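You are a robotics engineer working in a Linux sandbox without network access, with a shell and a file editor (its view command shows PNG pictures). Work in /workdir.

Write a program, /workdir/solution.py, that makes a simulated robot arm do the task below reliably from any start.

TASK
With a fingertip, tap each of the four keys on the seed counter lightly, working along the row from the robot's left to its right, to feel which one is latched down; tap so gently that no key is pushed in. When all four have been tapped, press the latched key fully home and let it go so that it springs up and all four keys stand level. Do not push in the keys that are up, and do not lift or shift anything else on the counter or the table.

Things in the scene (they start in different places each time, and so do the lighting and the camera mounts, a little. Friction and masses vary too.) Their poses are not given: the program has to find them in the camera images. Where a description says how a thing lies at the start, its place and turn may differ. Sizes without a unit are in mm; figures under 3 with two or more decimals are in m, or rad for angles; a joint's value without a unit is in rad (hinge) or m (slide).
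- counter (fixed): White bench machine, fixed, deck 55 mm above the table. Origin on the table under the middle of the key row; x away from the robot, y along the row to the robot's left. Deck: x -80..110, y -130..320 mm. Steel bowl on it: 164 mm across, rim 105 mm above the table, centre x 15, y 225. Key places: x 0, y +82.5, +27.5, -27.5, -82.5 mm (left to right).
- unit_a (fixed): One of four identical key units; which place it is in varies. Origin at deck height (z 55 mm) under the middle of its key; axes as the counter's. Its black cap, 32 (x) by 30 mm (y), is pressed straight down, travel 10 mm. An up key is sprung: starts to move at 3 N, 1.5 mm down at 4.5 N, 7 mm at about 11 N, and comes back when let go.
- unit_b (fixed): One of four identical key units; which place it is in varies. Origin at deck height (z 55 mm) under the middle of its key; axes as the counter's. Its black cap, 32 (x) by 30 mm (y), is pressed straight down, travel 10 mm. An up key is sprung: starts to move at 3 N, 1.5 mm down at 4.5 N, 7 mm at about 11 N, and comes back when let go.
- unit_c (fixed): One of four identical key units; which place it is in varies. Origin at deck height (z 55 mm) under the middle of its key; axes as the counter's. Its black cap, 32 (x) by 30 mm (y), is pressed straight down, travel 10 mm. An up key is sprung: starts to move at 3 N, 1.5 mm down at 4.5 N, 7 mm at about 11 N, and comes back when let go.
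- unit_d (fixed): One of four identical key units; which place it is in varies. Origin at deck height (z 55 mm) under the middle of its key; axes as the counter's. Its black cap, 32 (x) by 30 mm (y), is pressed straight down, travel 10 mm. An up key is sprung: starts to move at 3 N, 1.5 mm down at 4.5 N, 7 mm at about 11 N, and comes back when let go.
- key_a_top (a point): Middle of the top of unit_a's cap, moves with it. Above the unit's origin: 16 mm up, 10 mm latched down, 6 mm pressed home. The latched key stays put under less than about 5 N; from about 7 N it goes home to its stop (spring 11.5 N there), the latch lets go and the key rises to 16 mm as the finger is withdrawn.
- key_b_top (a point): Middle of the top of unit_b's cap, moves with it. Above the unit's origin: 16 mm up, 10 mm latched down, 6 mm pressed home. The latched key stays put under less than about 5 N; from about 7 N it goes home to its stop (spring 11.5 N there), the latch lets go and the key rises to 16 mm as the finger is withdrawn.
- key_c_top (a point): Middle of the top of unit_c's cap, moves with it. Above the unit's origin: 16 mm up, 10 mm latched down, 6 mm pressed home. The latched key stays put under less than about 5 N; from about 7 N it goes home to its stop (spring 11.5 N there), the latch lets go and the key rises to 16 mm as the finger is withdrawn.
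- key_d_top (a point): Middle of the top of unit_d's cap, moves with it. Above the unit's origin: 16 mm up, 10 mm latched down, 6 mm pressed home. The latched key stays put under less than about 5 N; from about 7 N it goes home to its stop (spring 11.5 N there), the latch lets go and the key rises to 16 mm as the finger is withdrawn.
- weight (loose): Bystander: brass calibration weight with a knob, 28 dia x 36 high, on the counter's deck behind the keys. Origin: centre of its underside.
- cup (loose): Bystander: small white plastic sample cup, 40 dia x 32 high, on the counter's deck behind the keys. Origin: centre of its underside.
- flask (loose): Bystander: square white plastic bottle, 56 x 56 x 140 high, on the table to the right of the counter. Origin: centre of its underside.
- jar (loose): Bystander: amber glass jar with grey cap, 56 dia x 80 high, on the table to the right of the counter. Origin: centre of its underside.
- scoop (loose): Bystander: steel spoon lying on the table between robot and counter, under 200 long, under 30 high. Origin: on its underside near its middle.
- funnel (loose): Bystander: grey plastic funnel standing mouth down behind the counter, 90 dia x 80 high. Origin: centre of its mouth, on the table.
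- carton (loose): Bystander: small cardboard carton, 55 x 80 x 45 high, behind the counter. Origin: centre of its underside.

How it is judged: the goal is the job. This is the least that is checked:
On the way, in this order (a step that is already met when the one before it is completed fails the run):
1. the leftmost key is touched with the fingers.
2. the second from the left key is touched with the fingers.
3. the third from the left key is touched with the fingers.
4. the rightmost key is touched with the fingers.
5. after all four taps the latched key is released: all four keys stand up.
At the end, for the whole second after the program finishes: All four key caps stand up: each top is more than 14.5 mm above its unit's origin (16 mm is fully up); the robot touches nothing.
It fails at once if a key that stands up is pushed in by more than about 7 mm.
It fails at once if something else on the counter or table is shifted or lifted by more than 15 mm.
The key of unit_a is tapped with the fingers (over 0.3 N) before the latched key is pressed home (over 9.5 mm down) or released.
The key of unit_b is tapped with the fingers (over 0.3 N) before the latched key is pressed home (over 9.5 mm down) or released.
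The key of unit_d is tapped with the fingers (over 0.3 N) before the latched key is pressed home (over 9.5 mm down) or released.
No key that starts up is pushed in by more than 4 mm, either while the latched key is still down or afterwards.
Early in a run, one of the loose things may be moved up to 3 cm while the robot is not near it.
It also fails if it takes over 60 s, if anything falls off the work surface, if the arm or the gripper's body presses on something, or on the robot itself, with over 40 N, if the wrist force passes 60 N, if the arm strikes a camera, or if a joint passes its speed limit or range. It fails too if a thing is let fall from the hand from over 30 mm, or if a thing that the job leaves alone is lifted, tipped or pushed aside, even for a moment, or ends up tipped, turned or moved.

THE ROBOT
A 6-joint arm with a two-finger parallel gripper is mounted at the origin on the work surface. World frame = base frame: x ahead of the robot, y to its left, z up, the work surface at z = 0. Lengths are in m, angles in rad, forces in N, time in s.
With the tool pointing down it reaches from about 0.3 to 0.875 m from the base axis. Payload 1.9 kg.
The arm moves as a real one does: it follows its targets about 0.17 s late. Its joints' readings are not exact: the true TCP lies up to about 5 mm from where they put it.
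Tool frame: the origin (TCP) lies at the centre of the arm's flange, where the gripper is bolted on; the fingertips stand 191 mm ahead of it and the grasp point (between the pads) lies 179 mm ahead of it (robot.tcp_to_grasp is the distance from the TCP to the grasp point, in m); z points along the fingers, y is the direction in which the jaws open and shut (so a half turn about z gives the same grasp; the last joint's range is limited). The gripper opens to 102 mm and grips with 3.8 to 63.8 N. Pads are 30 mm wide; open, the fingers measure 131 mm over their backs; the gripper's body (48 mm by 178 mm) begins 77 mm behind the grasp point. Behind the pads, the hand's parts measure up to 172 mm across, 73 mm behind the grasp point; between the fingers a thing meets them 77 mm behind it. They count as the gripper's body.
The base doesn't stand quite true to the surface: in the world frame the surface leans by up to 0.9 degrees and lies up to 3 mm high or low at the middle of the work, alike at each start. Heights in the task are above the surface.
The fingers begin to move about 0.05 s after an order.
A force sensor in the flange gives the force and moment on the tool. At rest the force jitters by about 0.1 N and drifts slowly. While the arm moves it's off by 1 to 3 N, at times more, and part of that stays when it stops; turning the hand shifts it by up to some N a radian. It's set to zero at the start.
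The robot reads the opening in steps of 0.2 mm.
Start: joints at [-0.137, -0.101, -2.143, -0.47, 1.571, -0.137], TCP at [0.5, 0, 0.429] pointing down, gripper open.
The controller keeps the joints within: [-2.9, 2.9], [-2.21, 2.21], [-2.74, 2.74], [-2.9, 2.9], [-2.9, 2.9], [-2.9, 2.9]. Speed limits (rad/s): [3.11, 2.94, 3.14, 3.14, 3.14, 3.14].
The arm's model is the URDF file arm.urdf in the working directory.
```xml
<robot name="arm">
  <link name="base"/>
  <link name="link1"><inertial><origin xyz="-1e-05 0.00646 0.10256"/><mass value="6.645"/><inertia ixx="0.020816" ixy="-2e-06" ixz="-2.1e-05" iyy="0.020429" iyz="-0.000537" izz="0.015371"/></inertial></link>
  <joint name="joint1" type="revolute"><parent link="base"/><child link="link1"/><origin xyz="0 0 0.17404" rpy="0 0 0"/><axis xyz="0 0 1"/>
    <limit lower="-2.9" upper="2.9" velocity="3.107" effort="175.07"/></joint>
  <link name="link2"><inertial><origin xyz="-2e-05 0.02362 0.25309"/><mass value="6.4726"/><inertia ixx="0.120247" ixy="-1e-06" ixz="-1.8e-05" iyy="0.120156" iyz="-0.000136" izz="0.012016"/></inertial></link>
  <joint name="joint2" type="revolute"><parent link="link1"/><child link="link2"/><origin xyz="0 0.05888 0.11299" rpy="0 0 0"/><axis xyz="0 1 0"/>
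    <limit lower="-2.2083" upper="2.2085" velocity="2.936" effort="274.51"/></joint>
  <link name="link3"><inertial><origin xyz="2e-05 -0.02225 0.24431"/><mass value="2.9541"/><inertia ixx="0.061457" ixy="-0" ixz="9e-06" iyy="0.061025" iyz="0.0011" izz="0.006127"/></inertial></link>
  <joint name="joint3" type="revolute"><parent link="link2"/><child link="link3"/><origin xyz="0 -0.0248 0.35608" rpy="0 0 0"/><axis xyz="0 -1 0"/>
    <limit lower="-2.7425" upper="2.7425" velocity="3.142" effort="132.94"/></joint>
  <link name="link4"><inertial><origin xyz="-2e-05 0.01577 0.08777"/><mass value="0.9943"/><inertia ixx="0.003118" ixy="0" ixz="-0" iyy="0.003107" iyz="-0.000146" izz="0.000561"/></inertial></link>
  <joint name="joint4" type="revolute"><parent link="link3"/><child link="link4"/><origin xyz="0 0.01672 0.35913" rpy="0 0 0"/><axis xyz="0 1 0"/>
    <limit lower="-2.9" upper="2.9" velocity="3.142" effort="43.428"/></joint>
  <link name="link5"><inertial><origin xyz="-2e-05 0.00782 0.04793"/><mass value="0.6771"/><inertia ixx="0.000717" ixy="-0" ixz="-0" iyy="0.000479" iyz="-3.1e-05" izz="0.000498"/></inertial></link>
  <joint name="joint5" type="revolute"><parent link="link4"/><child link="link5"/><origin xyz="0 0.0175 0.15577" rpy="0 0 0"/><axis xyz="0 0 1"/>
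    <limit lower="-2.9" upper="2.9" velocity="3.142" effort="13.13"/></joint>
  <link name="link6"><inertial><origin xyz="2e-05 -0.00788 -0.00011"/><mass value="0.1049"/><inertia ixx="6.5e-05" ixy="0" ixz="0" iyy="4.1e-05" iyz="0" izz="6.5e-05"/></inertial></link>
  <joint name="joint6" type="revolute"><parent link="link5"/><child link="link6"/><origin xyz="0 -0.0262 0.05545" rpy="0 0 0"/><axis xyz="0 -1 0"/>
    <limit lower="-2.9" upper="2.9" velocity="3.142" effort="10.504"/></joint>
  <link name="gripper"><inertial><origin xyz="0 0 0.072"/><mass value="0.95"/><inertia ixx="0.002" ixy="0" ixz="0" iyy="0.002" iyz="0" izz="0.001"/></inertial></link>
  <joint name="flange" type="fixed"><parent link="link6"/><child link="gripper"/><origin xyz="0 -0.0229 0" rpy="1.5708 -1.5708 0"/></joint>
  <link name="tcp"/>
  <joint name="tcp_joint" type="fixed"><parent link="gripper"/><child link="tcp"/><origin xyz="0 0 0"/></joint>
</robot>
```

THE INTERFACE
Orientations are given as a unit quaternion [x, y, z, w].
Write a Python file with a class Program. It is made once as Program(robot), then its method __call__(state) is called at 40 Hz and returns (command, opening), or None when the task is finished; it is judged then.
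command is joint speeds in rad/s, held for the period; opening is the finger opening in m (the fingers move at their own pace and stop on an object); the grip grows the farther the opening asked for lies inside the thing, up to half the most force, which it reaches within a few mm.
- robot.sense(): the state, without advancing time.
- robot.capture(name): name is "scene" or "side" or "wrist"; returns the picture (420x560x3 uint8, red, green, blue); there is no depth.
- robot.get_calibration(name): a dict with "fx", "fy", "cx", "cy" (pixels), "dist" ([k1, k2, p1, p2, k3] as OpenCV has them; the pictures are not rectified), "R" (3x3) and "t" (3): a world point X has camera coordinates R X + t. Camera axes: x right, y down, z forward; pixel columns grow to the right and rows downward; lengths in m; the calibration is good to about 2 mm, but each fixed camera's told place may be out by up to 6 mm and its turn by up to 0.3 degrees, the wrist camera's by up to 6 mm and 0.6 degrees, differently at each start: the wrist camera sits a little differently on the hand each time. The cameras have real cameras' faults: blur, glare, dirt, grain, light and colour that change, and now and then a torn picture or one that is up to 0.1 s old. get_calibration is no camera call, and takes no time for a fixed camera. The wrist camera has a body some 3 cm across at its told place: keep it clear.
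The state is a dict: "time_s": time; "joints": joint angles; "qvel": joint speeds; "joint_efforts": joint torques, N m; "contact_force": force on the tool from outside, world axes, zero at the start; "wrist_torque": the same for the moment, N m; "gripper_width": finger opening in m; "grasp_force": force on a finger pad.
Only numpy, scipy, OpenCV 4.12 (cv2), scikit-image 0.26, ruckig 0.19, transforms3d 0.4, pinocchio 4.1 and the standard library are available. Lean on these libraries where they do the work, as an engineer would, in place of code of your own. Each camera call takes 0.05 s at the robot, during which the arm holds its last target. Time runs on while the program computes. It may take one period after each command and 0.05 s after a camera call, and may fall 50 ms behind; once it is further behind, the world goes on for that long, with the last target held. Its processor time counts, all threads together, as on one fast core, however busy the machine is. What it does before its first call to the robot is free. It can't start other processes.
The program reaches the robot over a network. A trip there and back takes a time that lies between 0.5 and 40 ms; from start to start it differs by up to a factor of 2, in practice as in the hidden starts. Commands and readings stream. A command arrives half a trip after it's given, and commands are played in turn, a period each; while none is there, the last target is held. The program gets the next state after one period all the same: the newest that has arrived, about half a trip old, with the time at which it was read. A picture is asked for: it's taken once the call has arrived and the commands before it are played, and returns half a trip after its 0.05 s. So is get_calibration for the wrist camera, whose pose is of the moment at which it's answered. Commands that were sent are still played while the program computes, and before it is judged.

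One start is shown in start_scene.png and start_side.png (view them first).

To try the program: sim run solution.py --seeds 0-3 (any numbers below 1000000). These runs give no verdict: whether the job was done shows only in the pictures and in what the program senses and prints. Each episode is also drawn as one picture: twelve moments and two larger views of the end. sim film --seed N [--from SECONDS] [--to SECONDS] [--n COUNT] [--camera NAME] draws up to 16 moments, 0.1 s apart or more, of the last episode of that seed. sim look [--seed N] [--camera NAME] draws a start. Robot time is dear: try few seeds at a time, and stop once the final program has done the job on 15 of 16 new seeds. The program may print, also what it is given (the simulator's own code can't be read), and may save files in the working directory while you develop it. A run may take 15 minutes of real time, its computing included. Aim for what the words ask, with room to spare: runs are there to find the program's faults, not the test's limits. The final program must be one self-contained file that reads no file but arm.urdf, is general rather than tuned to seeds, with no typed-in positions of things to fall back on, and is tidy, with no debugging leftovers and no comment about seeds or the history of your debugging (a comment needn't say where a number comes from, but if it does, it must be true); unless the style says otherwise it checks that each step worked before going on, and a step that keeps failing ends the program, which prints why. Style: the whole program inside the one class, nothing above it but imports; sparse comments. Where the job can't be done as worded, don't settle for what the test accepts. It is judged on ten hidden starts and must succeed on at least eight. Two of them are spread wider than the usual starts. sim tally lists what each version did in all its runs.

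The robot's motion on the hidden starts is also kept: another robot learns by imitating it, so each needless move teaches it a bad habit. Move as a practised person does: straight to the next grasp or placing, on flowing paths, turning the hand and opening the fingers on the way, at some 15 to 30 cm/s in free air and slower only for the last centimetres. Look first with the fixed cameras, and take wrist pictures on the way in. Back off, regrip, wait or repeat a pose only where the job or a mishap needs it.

View /workdir/start_scene.png

View /workdir/start_side.png

```bash
cd /workdir; ls -la; cat arm.urdf | head -50; sim --help; sim run --help; sim look --help; nproc
```

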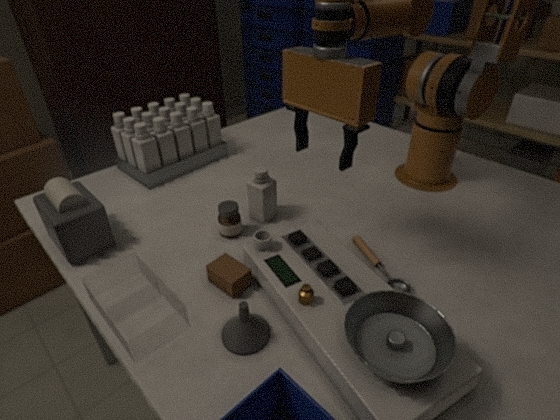

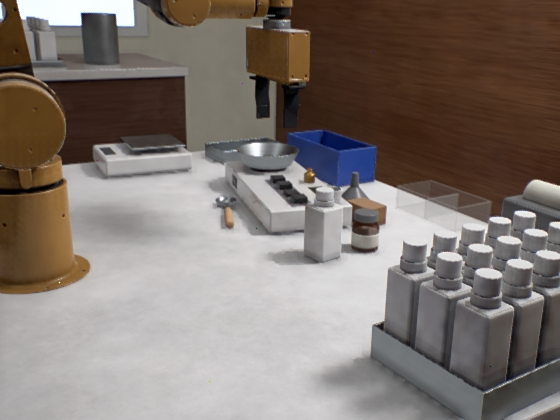

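```text
total 696
drwxr-xr-x  3 agent agent   4096 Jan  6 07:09 .
drwxr-xr-x 23 root  root    4096 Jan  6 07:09 ..
-rw-r--r--  1 agent agent   3049 Jan  1  1970 arm.urdf
drwxr-xr-x  2 agent agent   4096 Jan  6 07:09 pics
-rw-r--r--  1 agent agent 425770 Jan  1  1970 start_scene.png
-rw-r--r--  1 agent agent 268379 Jan  1  1970 start_side.png
<robot name="arm">
  <link name="base"/>
  <link name="link1"><inertial><origin xyz="-1e-05 0.00646 0.10256"/><mass value="6.645"/><inertia ixx="0.020816" ixy="-2e-06" ixz="-2.1e-05" iyy="0.020429" iyz="-0.000537" izz="0.015371"/></inertial></link>
  <joint name="joint1" type="revolute"><parent link="base"/><child link="link1"/><origin xyz="0 0 0.17404" rpy="0 0 0"/><axis xyz="0 0 1"/>
    <limit lower="-2.9" upper="2.9" velocity="3.107" effort="175.07"/></joint>
  <link name="link2"><inertial><origin xyz="-2e-05 0.02362 0.25309"/><mass value="6.4726"/><inertia ixx="0.120247" ixy="-1e-06" ixz="-1.8e-05" iyy="0.120156" iyz="-0.000136" izz="0.012016"/></inertial></link>
  <joint name="joint2" type="revolute"><parent link="link1"/><child link="link2"/><origin xyz="0 0.05888 0.11299" rpy="0 0 0"/><axis xyz="0 1 0"/>
    <limit lower="-2.2083" upper="2.2085" velocity="2.936" effort="274.51"/></joint>
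  <link name="link3"><inertial><origin xyz="2e-05 -0.02225 0.24431"/><mass value="2.9541"/><inertia ixx="0.061457" ixy="-0" ixz="9e-06" iyy="0.061025" iyz="0.0011" izz="0.006127"/></inertial></link>
  <joint name="joint3" type="revolute"><parent link="link2"/><child link="link3"/><origin xyz="0 -0.0248 0.35608" rpy="0 0 0"/><axis xyz="0 -1 0"/>
    <limit lower="-2.7425" upper="2.7425" velocity="3.142" effort="132.94"/></joint>
  <link name="link4"><inertial><origin xyz="-2e-05 0.01577 0.08777"/><mass value="0.9943"/><inertia ixx="0.003118" ixy="0" ixz="-0" iyy="0.003107" iyz="-0.000146" izz="0.000561"/></inertial></link>
  <joint name="joint4" type="revolute"><parent link="link3"/><child link="link4"/><origin xyz="0 0.01672 0.35913" rpy="0 0 0"/><axis xyz="0 1 0"/>
    <limit lower="-2.9" upper="2.9" velocity="3.142" effort="43.428"/></joint>
  <link name="link5"><inertial><origin xyz="-2e-05 0.00782 0.04793"/><mass value="0.6771"/><inertia ixx="0.000717" ixy="-0" ixz="-0" iyy="0.000479" iyz="-3.1e-05" izz="0.000498"/></inertial></link>
  <joint name="joint5" type="revolute"><parent link="link4"/><child link="link5"/><origin xyz="0 0.0175 0.15577" rpy="0 0 0"/><axis xyz="0 0 1"/>
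    <limit lower="-2.9" upper="2.9" velocity="3.142" effort="13.13"/></joint>
  <link name="link6"><inertial><origin xyz="2e-05 -0.00788 -0.00011"/><mass value="0.1049"/><inertia ixx="6.5e-05" ixy="0" ixz="0" iyy="4.1e-05" iyz="0" izz="6.5e-05"/></inertial></link>
  <joint name="joint6" type="revolute"><parent link="link5"/><child link="link6"/><origin xyz="0 -0.0262 0.05545" rpy="0 0 0"/><axis xyz="0 -1 0"/>
    <limit lower="-2.9" upper="2.9" velocity="3.142" effort="10.504"/></joint>
  <link name="gripper"><inertial><origin xyz="0 0 0.072"/><mass value="0.95"/><inertia ixx="0.002" ixy="0" ixz="0" iyy="0.002" iyz="0" izz="0.001"/></inertial></link>
  <joint name="flange" type="fixed"><parent link="link6"/><child link="gripper"/><origin xyz="0 -0.0229 0" rpy="1.5708 -1.5708 0"/></joint>
  <link name="tcp"/>
  <joint name="tcp_joint" type="fixed"><parent link="gripper"/><child link="tcp"/><origin xyz="0 0 0"/></joint>
</robot>usage: sim [-h] {run,look,film,tally} ...

positional arguments:
  {run,look,film,tally}

options:
  -h, --help            show this help message and exit
usage: sim run [-h] [--seeds SEEDS] [--film] program

positional arguments:
  program

options:
  -h, --help     show this help message and exit
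  --seeds SEEDS
  --film
usage: sim look [-h] [--seed SEED] [--camera CAMERA]

options:
  -h, --help       show this help message and exit
  --seed SEED
  --camera CAMERA
4
```

```bash
cd /workdir; for s in 1 2 3 4 5 6; do sim look --seed $s --camera scene; done; sim look --seed 1 --camera wrist; sim look --seed 1; ls pics; sim tally
```

```text
picture: /workdir/pics/look_1.png
picture: /workdir/pics/look_2.png
picture: /workdir/pics/look_3.png
picture: /workdir/pics/look_4.png
picture: /workdir/pics/look_5.png
picture: /workdir/pics/look_6.png
picture: /workdir/pics/look_7.png
picture: /workdir/pics/look_8.png
look_1.png
look_2.png
look_3.png
look_4.png
look_5.png
look_6.png
look_7.png
look_8.png
no runs yet
```

```bash
cd /workdir; python3 -c "
import cv2,numpy as np
im=[cv2.imread(f'pics/look_{i}.png') for i in range(1,9)]
print([i.shape for i in im])
cv2.imwrite('m.png',np.vstack([np.hstack(im[:3]),np.hstack(im[3:6])]))"
```

View /workdir/m.png

View /workdir/pics/look_7.png

View /workdir/pics/look_8.png

```text
[(420, 560, 3), (420, 560, 3), (420, 560, 3), (420, 560, 3), (420, 560, 3), (420, 560, 3), (420, 560, 3), (420, 560, 3)]
```

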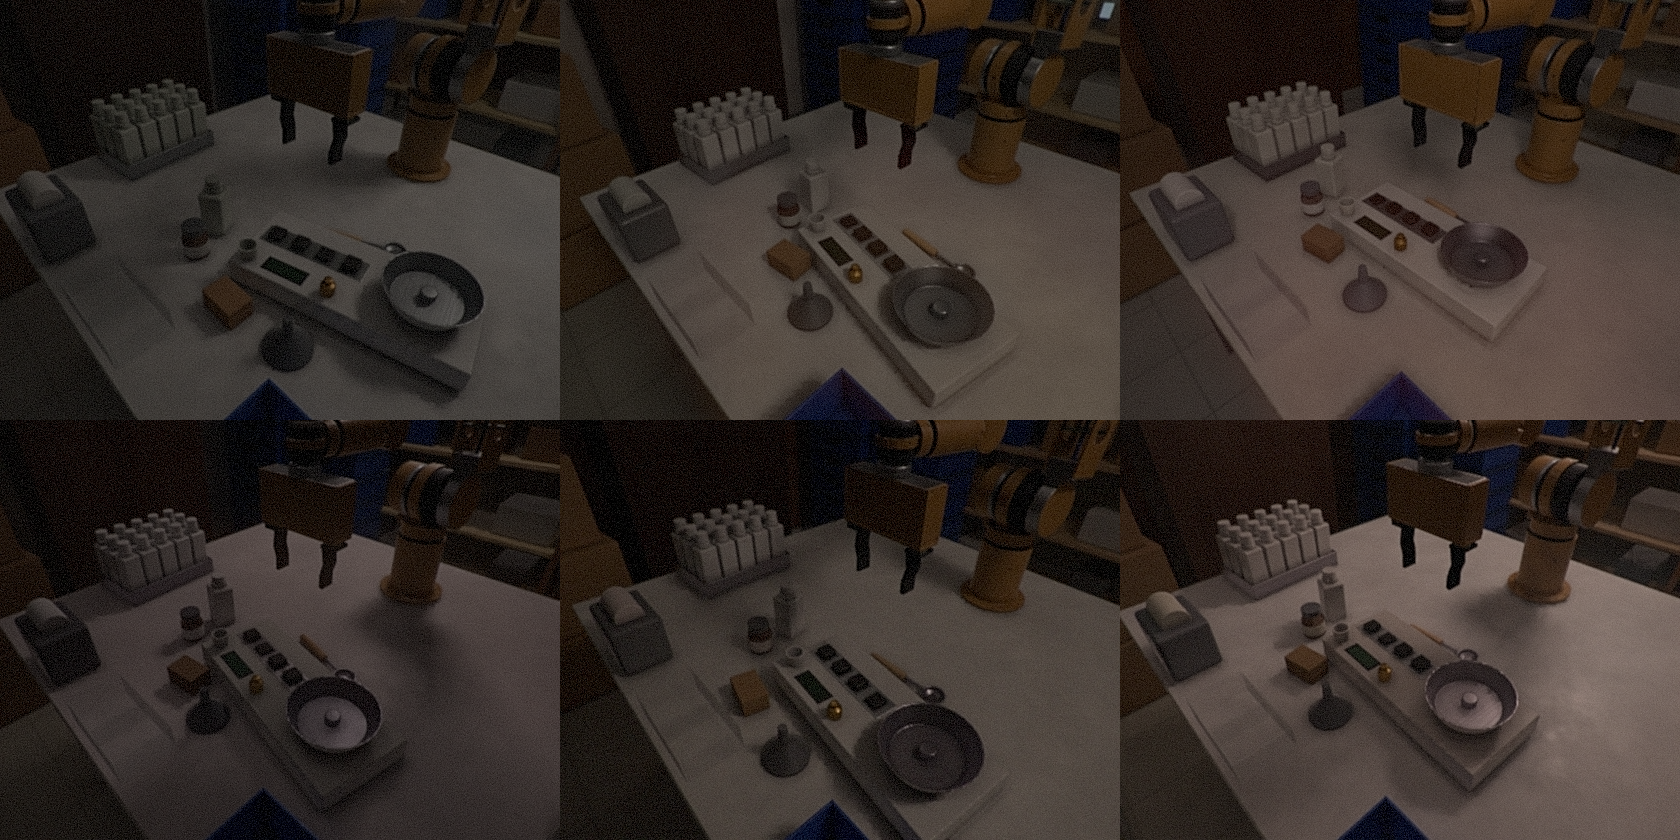

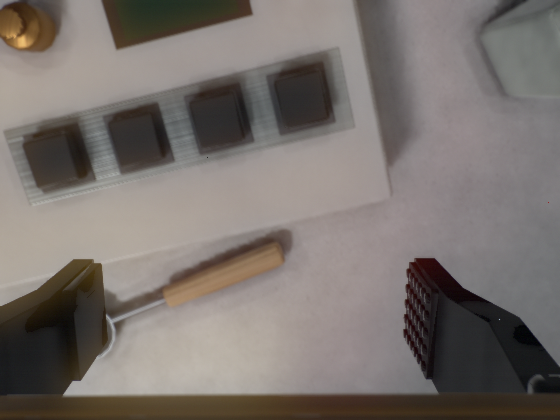

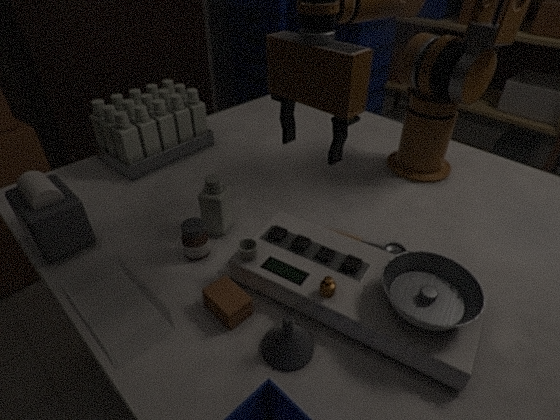

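```bash
cd /workdir; mkdir -p dev data; cat > dev/probe.py <<'E'
import numpy as np, pickle, time, os
class Program:
    def __init__(s, robot):
        s.r=robot; s.g=s.run()
    def run(s):
        r=s.r; d={'st':[]}
        for n in ('scene','side','wrist'):
            d[n+'_cal']=r.get_calibration(n)
        d['scene']=[r.capture('scene') for _ in range(3)]
        d['side']=[r.capture('side')]
        d['wrist']=[r.capture('wrist')]
        for i in range(60):
            st=yield np.zeros(6),0.0
            d['st'].append(st)
        d['wrist'].append(r.capture('wrist'))
        d['wrist_cal2']=r.get_calibration('wrist')
        k=len(os.listdir('/workdir/data'))
        pickle.dump(d,open('/workdir/data/p_%d.pkl'%(abs(hash(d['scene'][0].tobytes()))%10**8),'wb'))
        print(r.tcp_to_grasp,[x for x in dir(r) if x[0]!='_'])
    def __call__(s,st):
        try:
            if not hasattr(s,'b'): s.b=1; return next(s.g)
            return s.g.send(st)
        except StopIteration: return None
E
time sim run dev/probe.py --seeds 0-7; ls -lt data
```

```text
seed 0: ran (3.13 s)
  peaks (forces smoothed over 0.04 s; joint_speed as a share of its limit): {'wrist_N': 0.03, 'joint_speed': 0.0}
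  printed:
    0.1794 ['MotionError', 'capture', 'get_calibration', 'sense', 'tcp_to_grasp']
seed 1: ran (3.13 s)
  peaks (forces smoothed over 0.04 s; joint_speed as a share of its limit): {'wrist_N': 0.03, 'joint_speed': 0.0}
  printed:
    0.1794 ['MotionError', 'capture', 'get_calibration', 'sense', 'tcp_to_grasp']
seed 2: ran (3.13 s)
  peaks (forces smoothed over 0.04 s; joint_speed as a share of its limit): {'wrist_N': 0.03, 'joint_speed': 0.0}
  printed:
    0.1794 ['MotionError', 'capture', 'get_calibration', 'sense', 'tcp_to_grasp']
seed 3: ran (3.13 s)
  peaks (forces smoothed over 0.04 s; joint_speed as a share of its limit): {'wrist_N': 0.03, 'joint_speed': 0.0}
  printed:
    0.1794 ['MotionError', 'capture', 'get_calibration', 'sense', 'tcp_to_grasp']
seed 4: ran (3.12 s)
  peaks (forces smoothed over 0.04 s; joint_speed as a share of its limit): {'wrist_N': 0.02, 'joint_speed': 0.0}
  printed:
    0.1794 ['MotionError', 'capture', 'get_calibration', 'sense', 'tcp_to_grasp']
seed 5: ran (3.12 s)
  peaks (forces smoothed over 0.04 s; joint_speed as a share of its limit): {'wrist_N': 0.03, 'joint_speed': 0.0}
  printed:
    0.1794 ['MotionError', 'capture', 'get_calibration', 'sense', 'tcp_to_grasp']
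seed 6: ran (3.13 s)
  peaks (forces smoothed over 0.04 s; joint_speed as a share of its limit): {'wrist_N': 0.03, 'joint_speed': 0.0}
  printed:
    0.1794 ['MotionError', 'capture', 'get_calibration', 'sense', 'tcp_to_grasp']
seed 7: ran (3.13 s)
  peaks (forces smoothed over 0.04 s; joint_speed as a share of its limit): {'wrist_N': 0.03, 'joint_speed': 0.0}
  printed:
    0.1794 ['MotionError', 'capture', 'get_calibration', 'sense', 'tcp_to_grasp']
seed 0 drawn, picture: /workdir/pics/film_8_0.png
seed 1 drawn, picture: /workdir/pics/film_8_1.png
seed 2 drawn, picture: /workdir/pics/film_8_2.png
seed 3 drawn, picture: /workdir/pics/film_8_3.png
seed 4 drawn, picture: /workdir/pics/film_8_4.png
seed 5 drawn, picture: /workdir/pics/film_8_5.png
seed 6 drawn, picture: /workdir/pics/film_8_6.png
seed 7 drawn, picture: /workdir/pics/film_8_7.png
8 run
total 33280
-rw-r--r-- 1 agent agent 4258790 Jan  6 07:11 p_88446632.pkl
-rw-r--r-- 1 agent agent 4258790 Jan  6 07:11 p_83946893.pkl
-rw-r--r-- 1 agent agent 4258790 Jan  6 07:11 p_99384524.pkl
-rw-r--r-- 1 agent agent 4258790 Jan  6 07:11 p_79438505.pkl
-rw-r--r-- 1 agent agent 4258790 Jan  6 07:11 p_38361923.pkl
-rw-r--r-- 1 agent agent 4258790 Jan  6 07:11 p_68765562.pkl
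-rw-r--r-- 1 agent agent 4258790 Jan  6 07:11 p_96229341.pkl
-rw-r--r-- 1 agent agent 4258790 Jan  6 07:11 p_85146273.pkl

real	0m14.083s
user	0m0.026s
sys	0m0.000s
```

```bash
cd /workdir; i=0; for f in $(ls -tr data/p_*); do mv $f data/s$i.pkl; i=$((i+1)); done; python3 -c "
import pickle,numpy as np,cv2,pinocchio as pin
np.set_printoptions(precision=4,suppress=True,linewidth=150)
m=pin.buildModelFromUrdf('arm.urdf');D=m.createData()
W=[];W2=[]
for i in range(8):
    d=pickle.load(open(f'data/s{i}.pkl','rb'))
    q=np.array(d['st'][-1]['joints']);pin.framesForwardKinematics(m,D,q);T=D.oMf[m.getFrameId('tcp')]
    if i<2:
        for n in ('scene','side','wrist'): print(n,d[n+'_cal'])
        print(d['st'][-1],T); print([round(s['gripper_width'],4) for s in d['st']]); print([round(s['time_s'],3) for s in d['st']])
    c=d['wrist_cal'];R=np.array(c['R']);t=np.array(c['t'])
    print(T.rotation.T@(-R.T@t-T.translation), (T.rotation.T@R.T).ravel(),np.std([s['contact_force'] for s in d['st']],0))
    W.append(d['wrist'][1][...,::-1])
cv2.imwrite('m.png',np.vstack([np.hstack(W[:3]),np.hstack(W[3:6]),np.hstack(W[5:8])]))"
```

View /workdir/m.png

View /workdir/pics/film_8_0.png

```text
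scene {'fx': 376.075, 'fy': 375.90000000000003, 'cx': 280.375, 'cy': 209.85, 'dist': array([-0.028 ,  0.0185,  0.    ,  0.    ,  0.    ]), 'R': array([[-0.72  ,  0.6938, -0.0129],
       [ 0.4297,  0.4312, -0.7933],
       [-0.5449, -0.5768, -0.6086]]), 't': array([ 0.4413, -0.1339,  1.1347])}
side {'fx': 665.525, 'fy': 665.525, 'cx': 304.34999999999997, 'cy': 200.225, 'dist': array([0.0874, 0.    , 0.    , 0.    , 0.    ]), 'R': array([[ 0.8274, -0.5613,  0.0185],
       [-0.1573, -0.2633, -0.9518],
       [ 0.5391,  0.7846, -0.3062]]), 't': array([-0.4772,  0.1251,  1.1915])}
wrist {'fx': 529.8125, 'fy': 529.8125, 'cx': 276.08750000000003, 'cy': 217.11249999999998, 'dist': array([0.0188, 0.    , 0.    , 0.    , 0.    ]), 'R': array([[-0.001 , -1.    , -0.0002],
       [-0.9716,  0.0009,  0.2368],
       [-0.2368,  0.0005, -0.9716]]), 't': array([-0.0022,  0.4538,  0.5312])}
{'time_s': 1.7667, 'joints': array([-0.137 , -0.1009, -2.1426, -0.4698,  1.5708, -0.137 ]), 'qvel': array([-0.0004, -0.0001,  0.0001,  0.0001, -0.0004,  0.0004]), 'joint_efforts': array([  0.0986, -15.7713,  21.0483,  -4.4933,   0.0163,  -0.005 ]), 'contact_force': array([-0.087 , -0.1088,  0.0366]), 'wrist_torque': array([0.0003, 0.0029, 0.0036]), 'grasp_force': 0.0, 'gripper_width': 0.000386}   R =
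    0.999999 -1.41308e-05  -0.00109458
-1.39625e-05           -1  0.000153797
 -0.00109458 -0.000153781    -0.999999
  p =    0.500026 6.08591e-06     0.42903

[0.1019, 0.1019, 0.0998, 0.0955, 0.0897, 0.0834, 0.0766, 0.0695, 0.0621, 0.0548, 0.0475, 0.04, 0.0324, 0.0249, 0.0176, 0.0106, 0.0062, 0.0037, 0.0021, 0.0014, 0.0008, 0.0004, 0.0004, 0.0004, 0.0004, 0.0004, 0.0004, 0.0004, 0.0004, 0.0004, 0.0004, 0.0004, 0.0004, 0.0004, 0.0004, 0.0004, 0.0004, 0.0004, 0.0004, 0.0004, 0.0004, 0.0004, 0.0004, 0.0004, 0.0004, 0.0004, 0.0004, 0.0004, 0.0004, 0.0004, 0.0004, 0.0004, 0.0004, 0.0004, 0.0004, 0.0004, 0.0004, 0.0004, 0.0004, 0.0004]
[0.292, 0.317, 0.342, 0.367, 0.392, 0.417, 0.442, 0.467, 0.492, 0.517, 0.542, 0.567, 0.592, 0.617, 0.642, 0.667, 0.692, 0.717, 0.742, 0.767, 0.792, 0.817, 0.842, 0.867, 0.892, 0.917, 0.942, 0.967, 0.992, 1.017, 1.042, 1.067, 1.092, 1.117, 1.142, 1.167, 1.192, 1.217, 1.242, 1.267, 1.292, 1.317, 1.342, 1.367, 1.392, 1.417, 1.442, 1.467, 1.492, 1.517, 1.542, 1.567, 1.592, 1.617, 1.642, 1.667, 1.692, 1.717, 1.742, 1.767]
[0.0666 0.0028 0.0203] [-0.001  -0.9718 -0.2357  1.     -0.0009 -0.0003  0.0001 -0.2357  0.9718] [0.0953 0.1227 0.1039]
scene {'fx': 376.075, 'fy': 375.90000000000003, 'cx': 280.375, 'cy': 209.85, 'dist': array([-0.028 ,  0.0185,  0.    ,  0.    ,  0.    ]), 'R': array([[-0.7247,  0.6885, -0.026 ],
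       [ 0.4284,  0.4207, -0.7997],
       [-0.5397, -0.5907, -0.5999]]), 't': array([ 0.4444, -0.1335,  1.1386])}
side {'fx': 665.525, 'fy': 665.525, 'cx': 304.34999999999997, 'cy': 200.225, 'dist': array([0.0874, 0.    , 0.    , 0.    , 0.    ]), 'R': array([[ 0.825 , -0.5649,  0.0166],
       [-0.175 , -0.2833, -0.9429],
       [ 0.5373,  0.775 , -0.3326]]), 't': array([-0.4987,  0.1295,  1.2009])}
wrist {'fx': 529.8125, 'fy': 529.8125, 'cx': 276.08750000000003, 'cy': 217.11249999999998, 'dist': array([0.0188, 0.    , 0.    , 0.    , 0.    ]), 'R': array([[-0.001 , -1.    , -0.0002],
       [-0.9716,  0.0009,  0.2368],
       [-0.2368,  0.0005, -0.9716]]), 't': array([-0.0022,  0.4538,  0.5312])}
{'time_s': 1.7667, 'joints': array([-0.137 , -0.1009, -2.1426, -0.4698,  1.5708, -0.137 ]), 'qvel': array([ 0.0002,  0.0001, -0.0008, -0.0005,  0.0002,  0.    ]), 'joint_efforts': array([  0.0992, -15.7743,  21.0526,  -4.4873,   0.0089,  -0.0001]), 'contact_force': array([-0.1323,  0.1967,  0.0574]), 'wrist_torque': array([ 0.0037,  0.0004, -0.0018]), 'grasp_force': 0.0, 'gripper_width': 0.000386}   R =
    0.999999  -1.0656e-05  -0.00109272
-1.04905e-05           -1  0.000151482
 -0.00109272 -0.000151471    -0.999999
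  p =    0.500027 6.98915e-06    0.429032

[0.1019, 0.1019, 0.0998, 0.0955, 0.0897, 0.0834, 0.0766, 0.0695, 0.0621, 0.0548, 0.0475, 0.04, 0.0324, 0.0249, 0.0176, 0.0106, 0.0062, 0.0037, 0.0021, 0.0014, 0.0008, 0.0004, 0.0004, 0.0004, 0.0004, 0.0004, 0.0004, 0.0004, 0.0004, 0.0004, 0.0004, 0.0004, 0.0004, 0.0004, 0.0004, 0.0004, 0.0004, 0.0004, 0.0004, 0.0004, 0.0004, 0.0004, 0.0004, 0.0004, 0.0004, 0.0004, 0.0004, 0.0004, 0.0004, 0.0004, 0.0004, 0.0004, 0.0004, 0.0004, 0.0004, 0.0004, 0.0004, 0.0004, 0.0004, 0.0004]
[0.292, 0.317, 0.342, 0.367, 0.392, 0.417, 0.442, 0.467, 0.492, 0.517, 0.542, 0.567, 0.592, 0.617, 0.642, 0.667, 0.692, 0.717, 0.742, 0.767, 0.792, 0.817, 0.842, 0.867, 0.892, 0.917, 0.942, 0.967, 0.992, 1.017, 1.042, 1.067, 1.092, 1.117, 1.142, 1.167, 1.192, 1.217, 1.242, 1.267, 1.292, 1.317, 1.342, 1.367, 1.392, 1.417, 1.442, 1.467, 1.492, 1.517, 1.542, 1.567, 1.592, 1.617, 1.642, 1.667, 1.692, 1.717, 1.742, 1.767]
[0.0666 0.0028 0.0203] [-0.001  -0.9718 -0.2357  1.     -0.0009 -0.0003  0.0001 -0.2357  0.9718] [0.1065 0.12   0.1081]
[0.0666 0.0028 0.0203] [-0.001  -0.9718 -0.2357  1.     -0.0009 -0.0003  0.0001 -0.2357  0.9718] [0.1023 0.1178 0.1191]
[0.0666 0.0028 0.0203] [-0.001  -0.9718 -0.2357  1.     -0.0009 -0.0003  0.0001 -0.2357  0.9718] [0.1093 0.1237 0.1017]
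[0.0666 0.0028 0.0203] [-0.001  -0.9718 -0.2357  1.     -0.0009 -0.0003  0.0001 -0.2357  0.9718] [0.107  0.1201 0.1102]
[0.0666 0.0028 0.0203] [-0.001  -0.9718 -0.2357  1.     -0.0009 -0.0003  0.0001 -0.2357  0.9718] [0.1227 0.1208 0.1099]
[0.0666 0.0028 0.0203] [-0.001  -0.9718 -0.2357  1.     -0.0009 -0.0003  0.0001 -0.2357  0.9718] [0.1003 0.096  0.1097]
[0.0666 0.0028 0.0203] [-0.001  -0.9718 -0.2357  1.     -0.0009 -0.0003  0.0001 -0.2357  0.9718] [0.1243 0.117  0.11  ]
```

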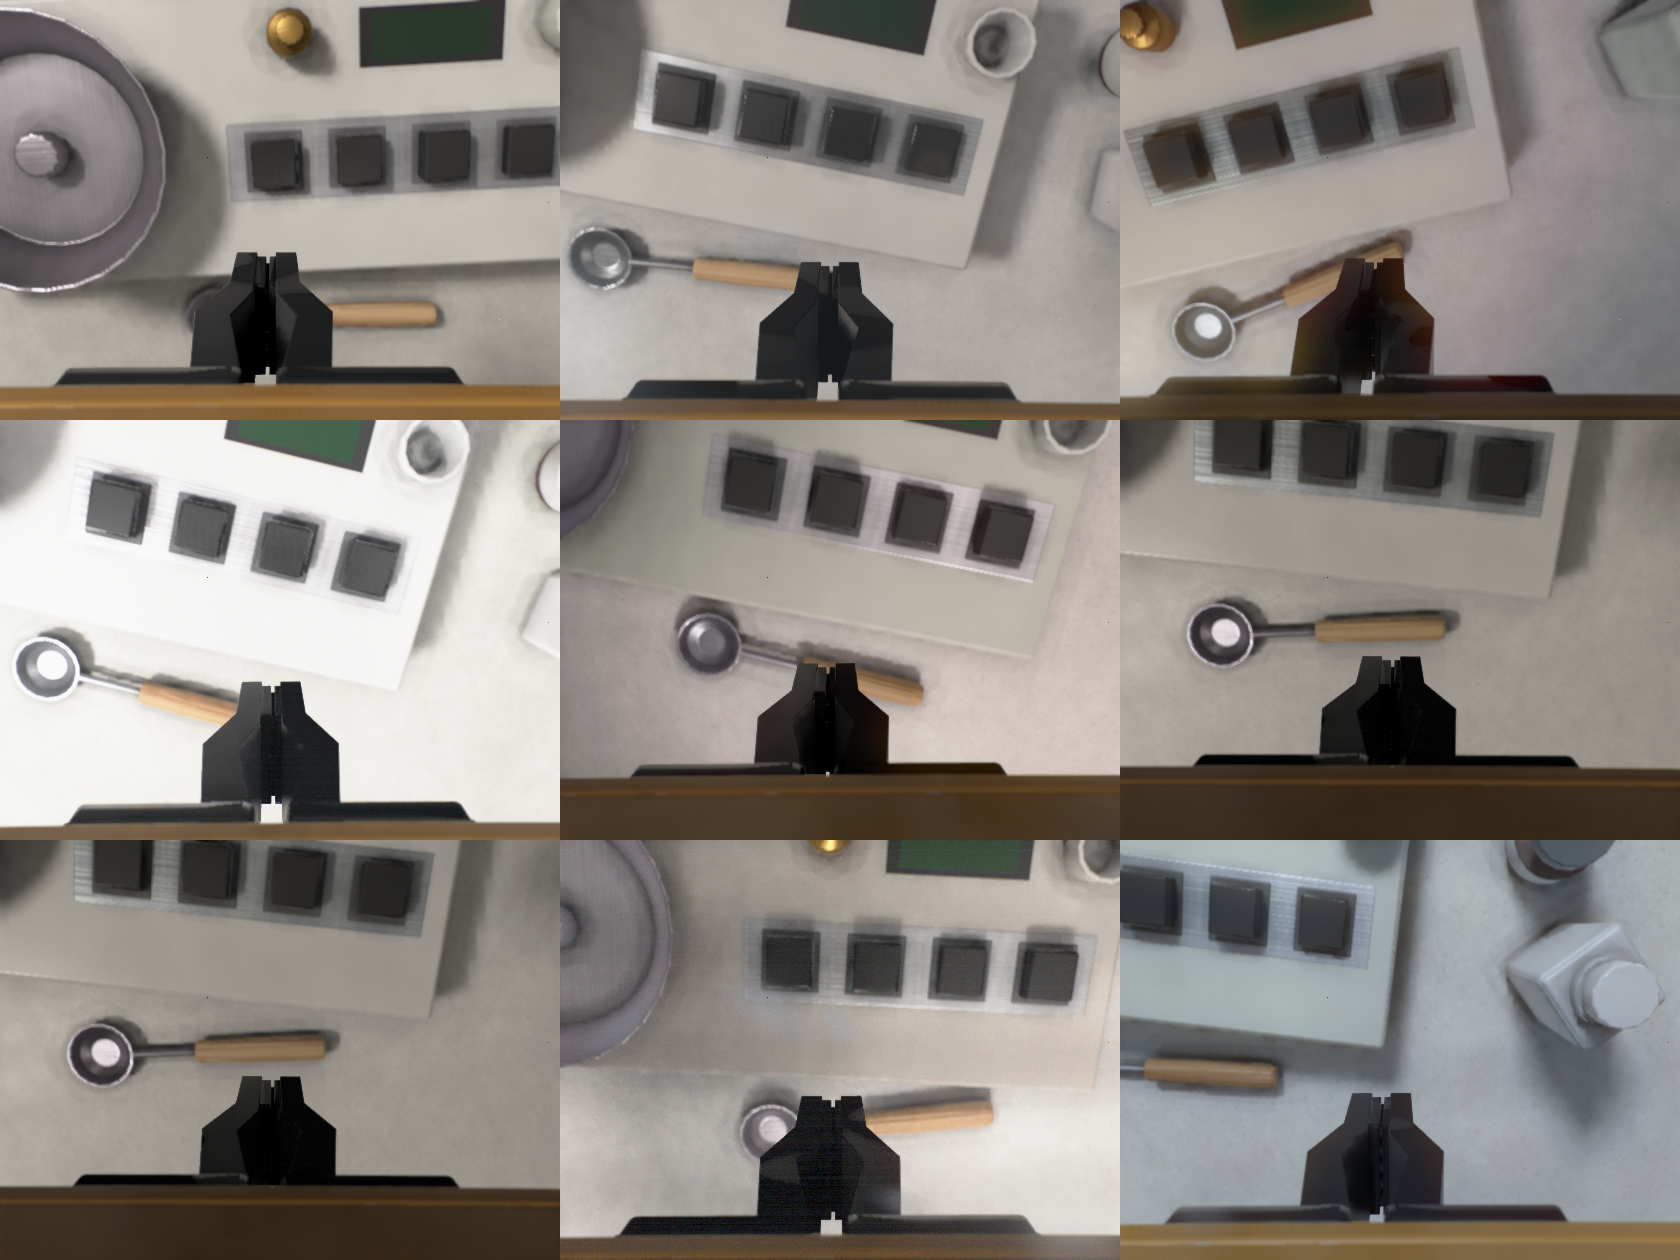

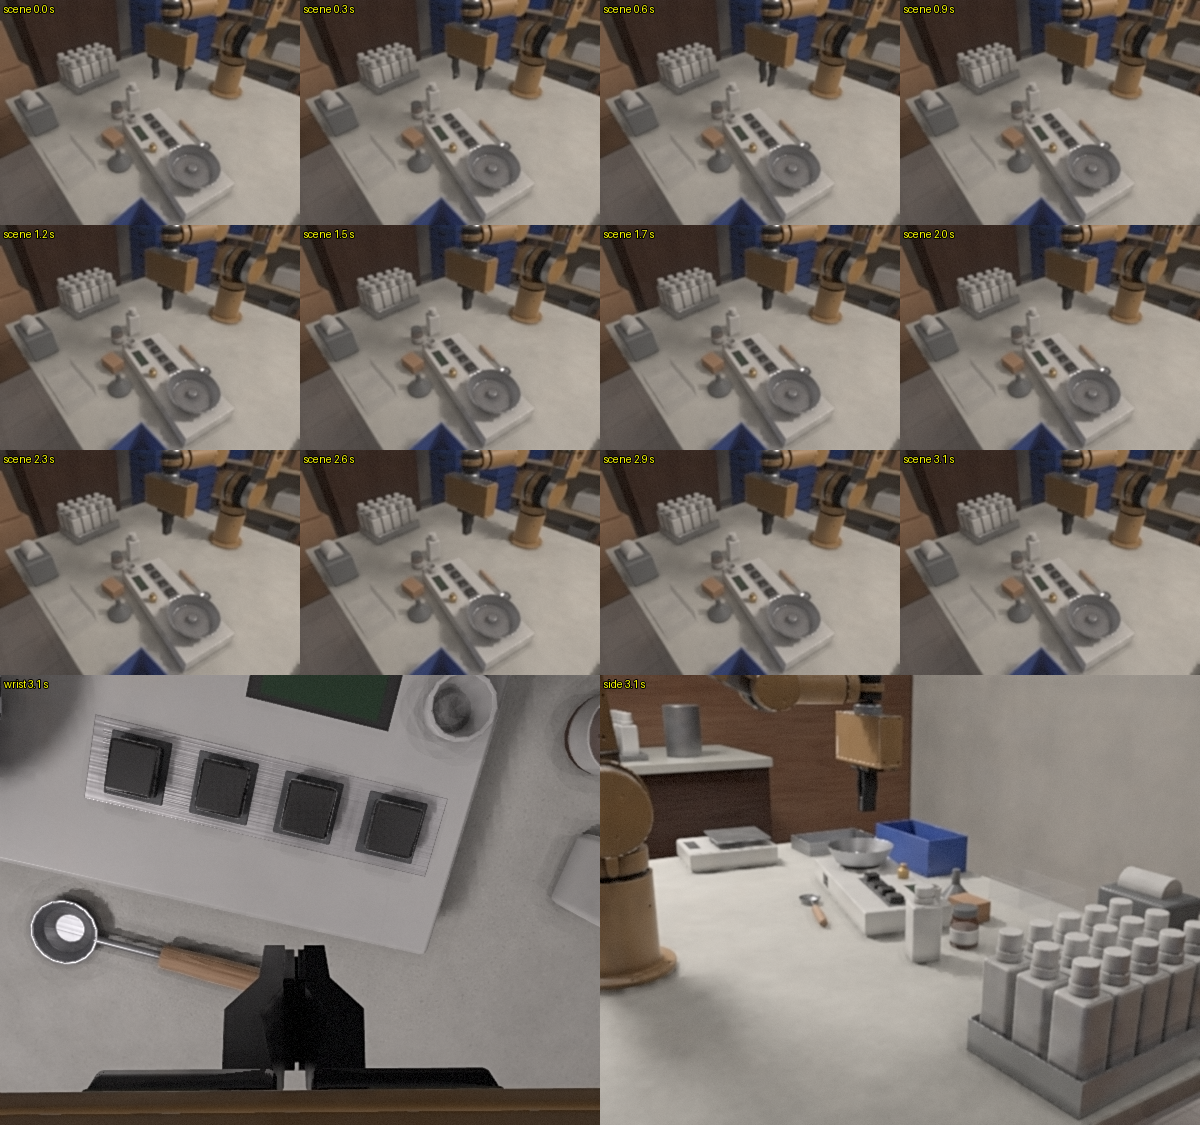

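```bash
cd /workdir; cat > dev/top.py <<'E'
import pickle,numpy as np,cv2
def top(img,c,z,x0=.35,x1=.8,y0=-.25,y1=.3,res=.001):
    xs=np.arange(x1,x0,-res);ys=np.arange(y1,y0,-res)
    X,Y=np.meshgrid(xs,ys,indexing='ij');P=np.stack([X,Y,np.full_like(X,z)],-1)
    p=P@np.array(c['R']).T+c['t'];u=p[...,:2]/p[...,2:];r2=(u**2).sum(-1,keepdims=True);k=c['dist']
    u=u*(1+k[0]*r2+k[1]*r2**2)*[c['fx'],c['fy']]+[c['cx'],c['cy']]
    return cv2.remap(img,u.astype(np.float32),None,cv2.INTER_LINEAR)
if __name__=='__main__':
  rows=[]
  for i in range(8):
    d=pickle.load(open(f'data/s{i}.pkl','rb'))
    a=top(np.mean(d['scene'],0).astype(np.float32),d['scene_cal'],.062);a=np.clip(a*170/np.percentile(a,80),0,255).astype(np.uint8)
    b=top(d['wrist'][0],d['wrist_cal'],.062)
    rows.append(np.hstack([a,b])[...,::-1])
  cv2.imwrite('m.png',np.vstack([np.hstack(rows[i:i+2]) for i in range(0,8,2)]))
  d=[pickle.load(open(f'data/s{i}.pkl','rb')) for i in range(8)]
  cv2.imwrite('m2.png',np.vstack([cv2.resize(d[i]['wrist'][1][20:300,60:500,::-1],None,fx=3,fy=3,interpolation=cv2.INTER_CUBIC) for i in (3,6)]))
E
python3 dev/top.py
```

View /workdir/m.png

View /workdir/m2.png

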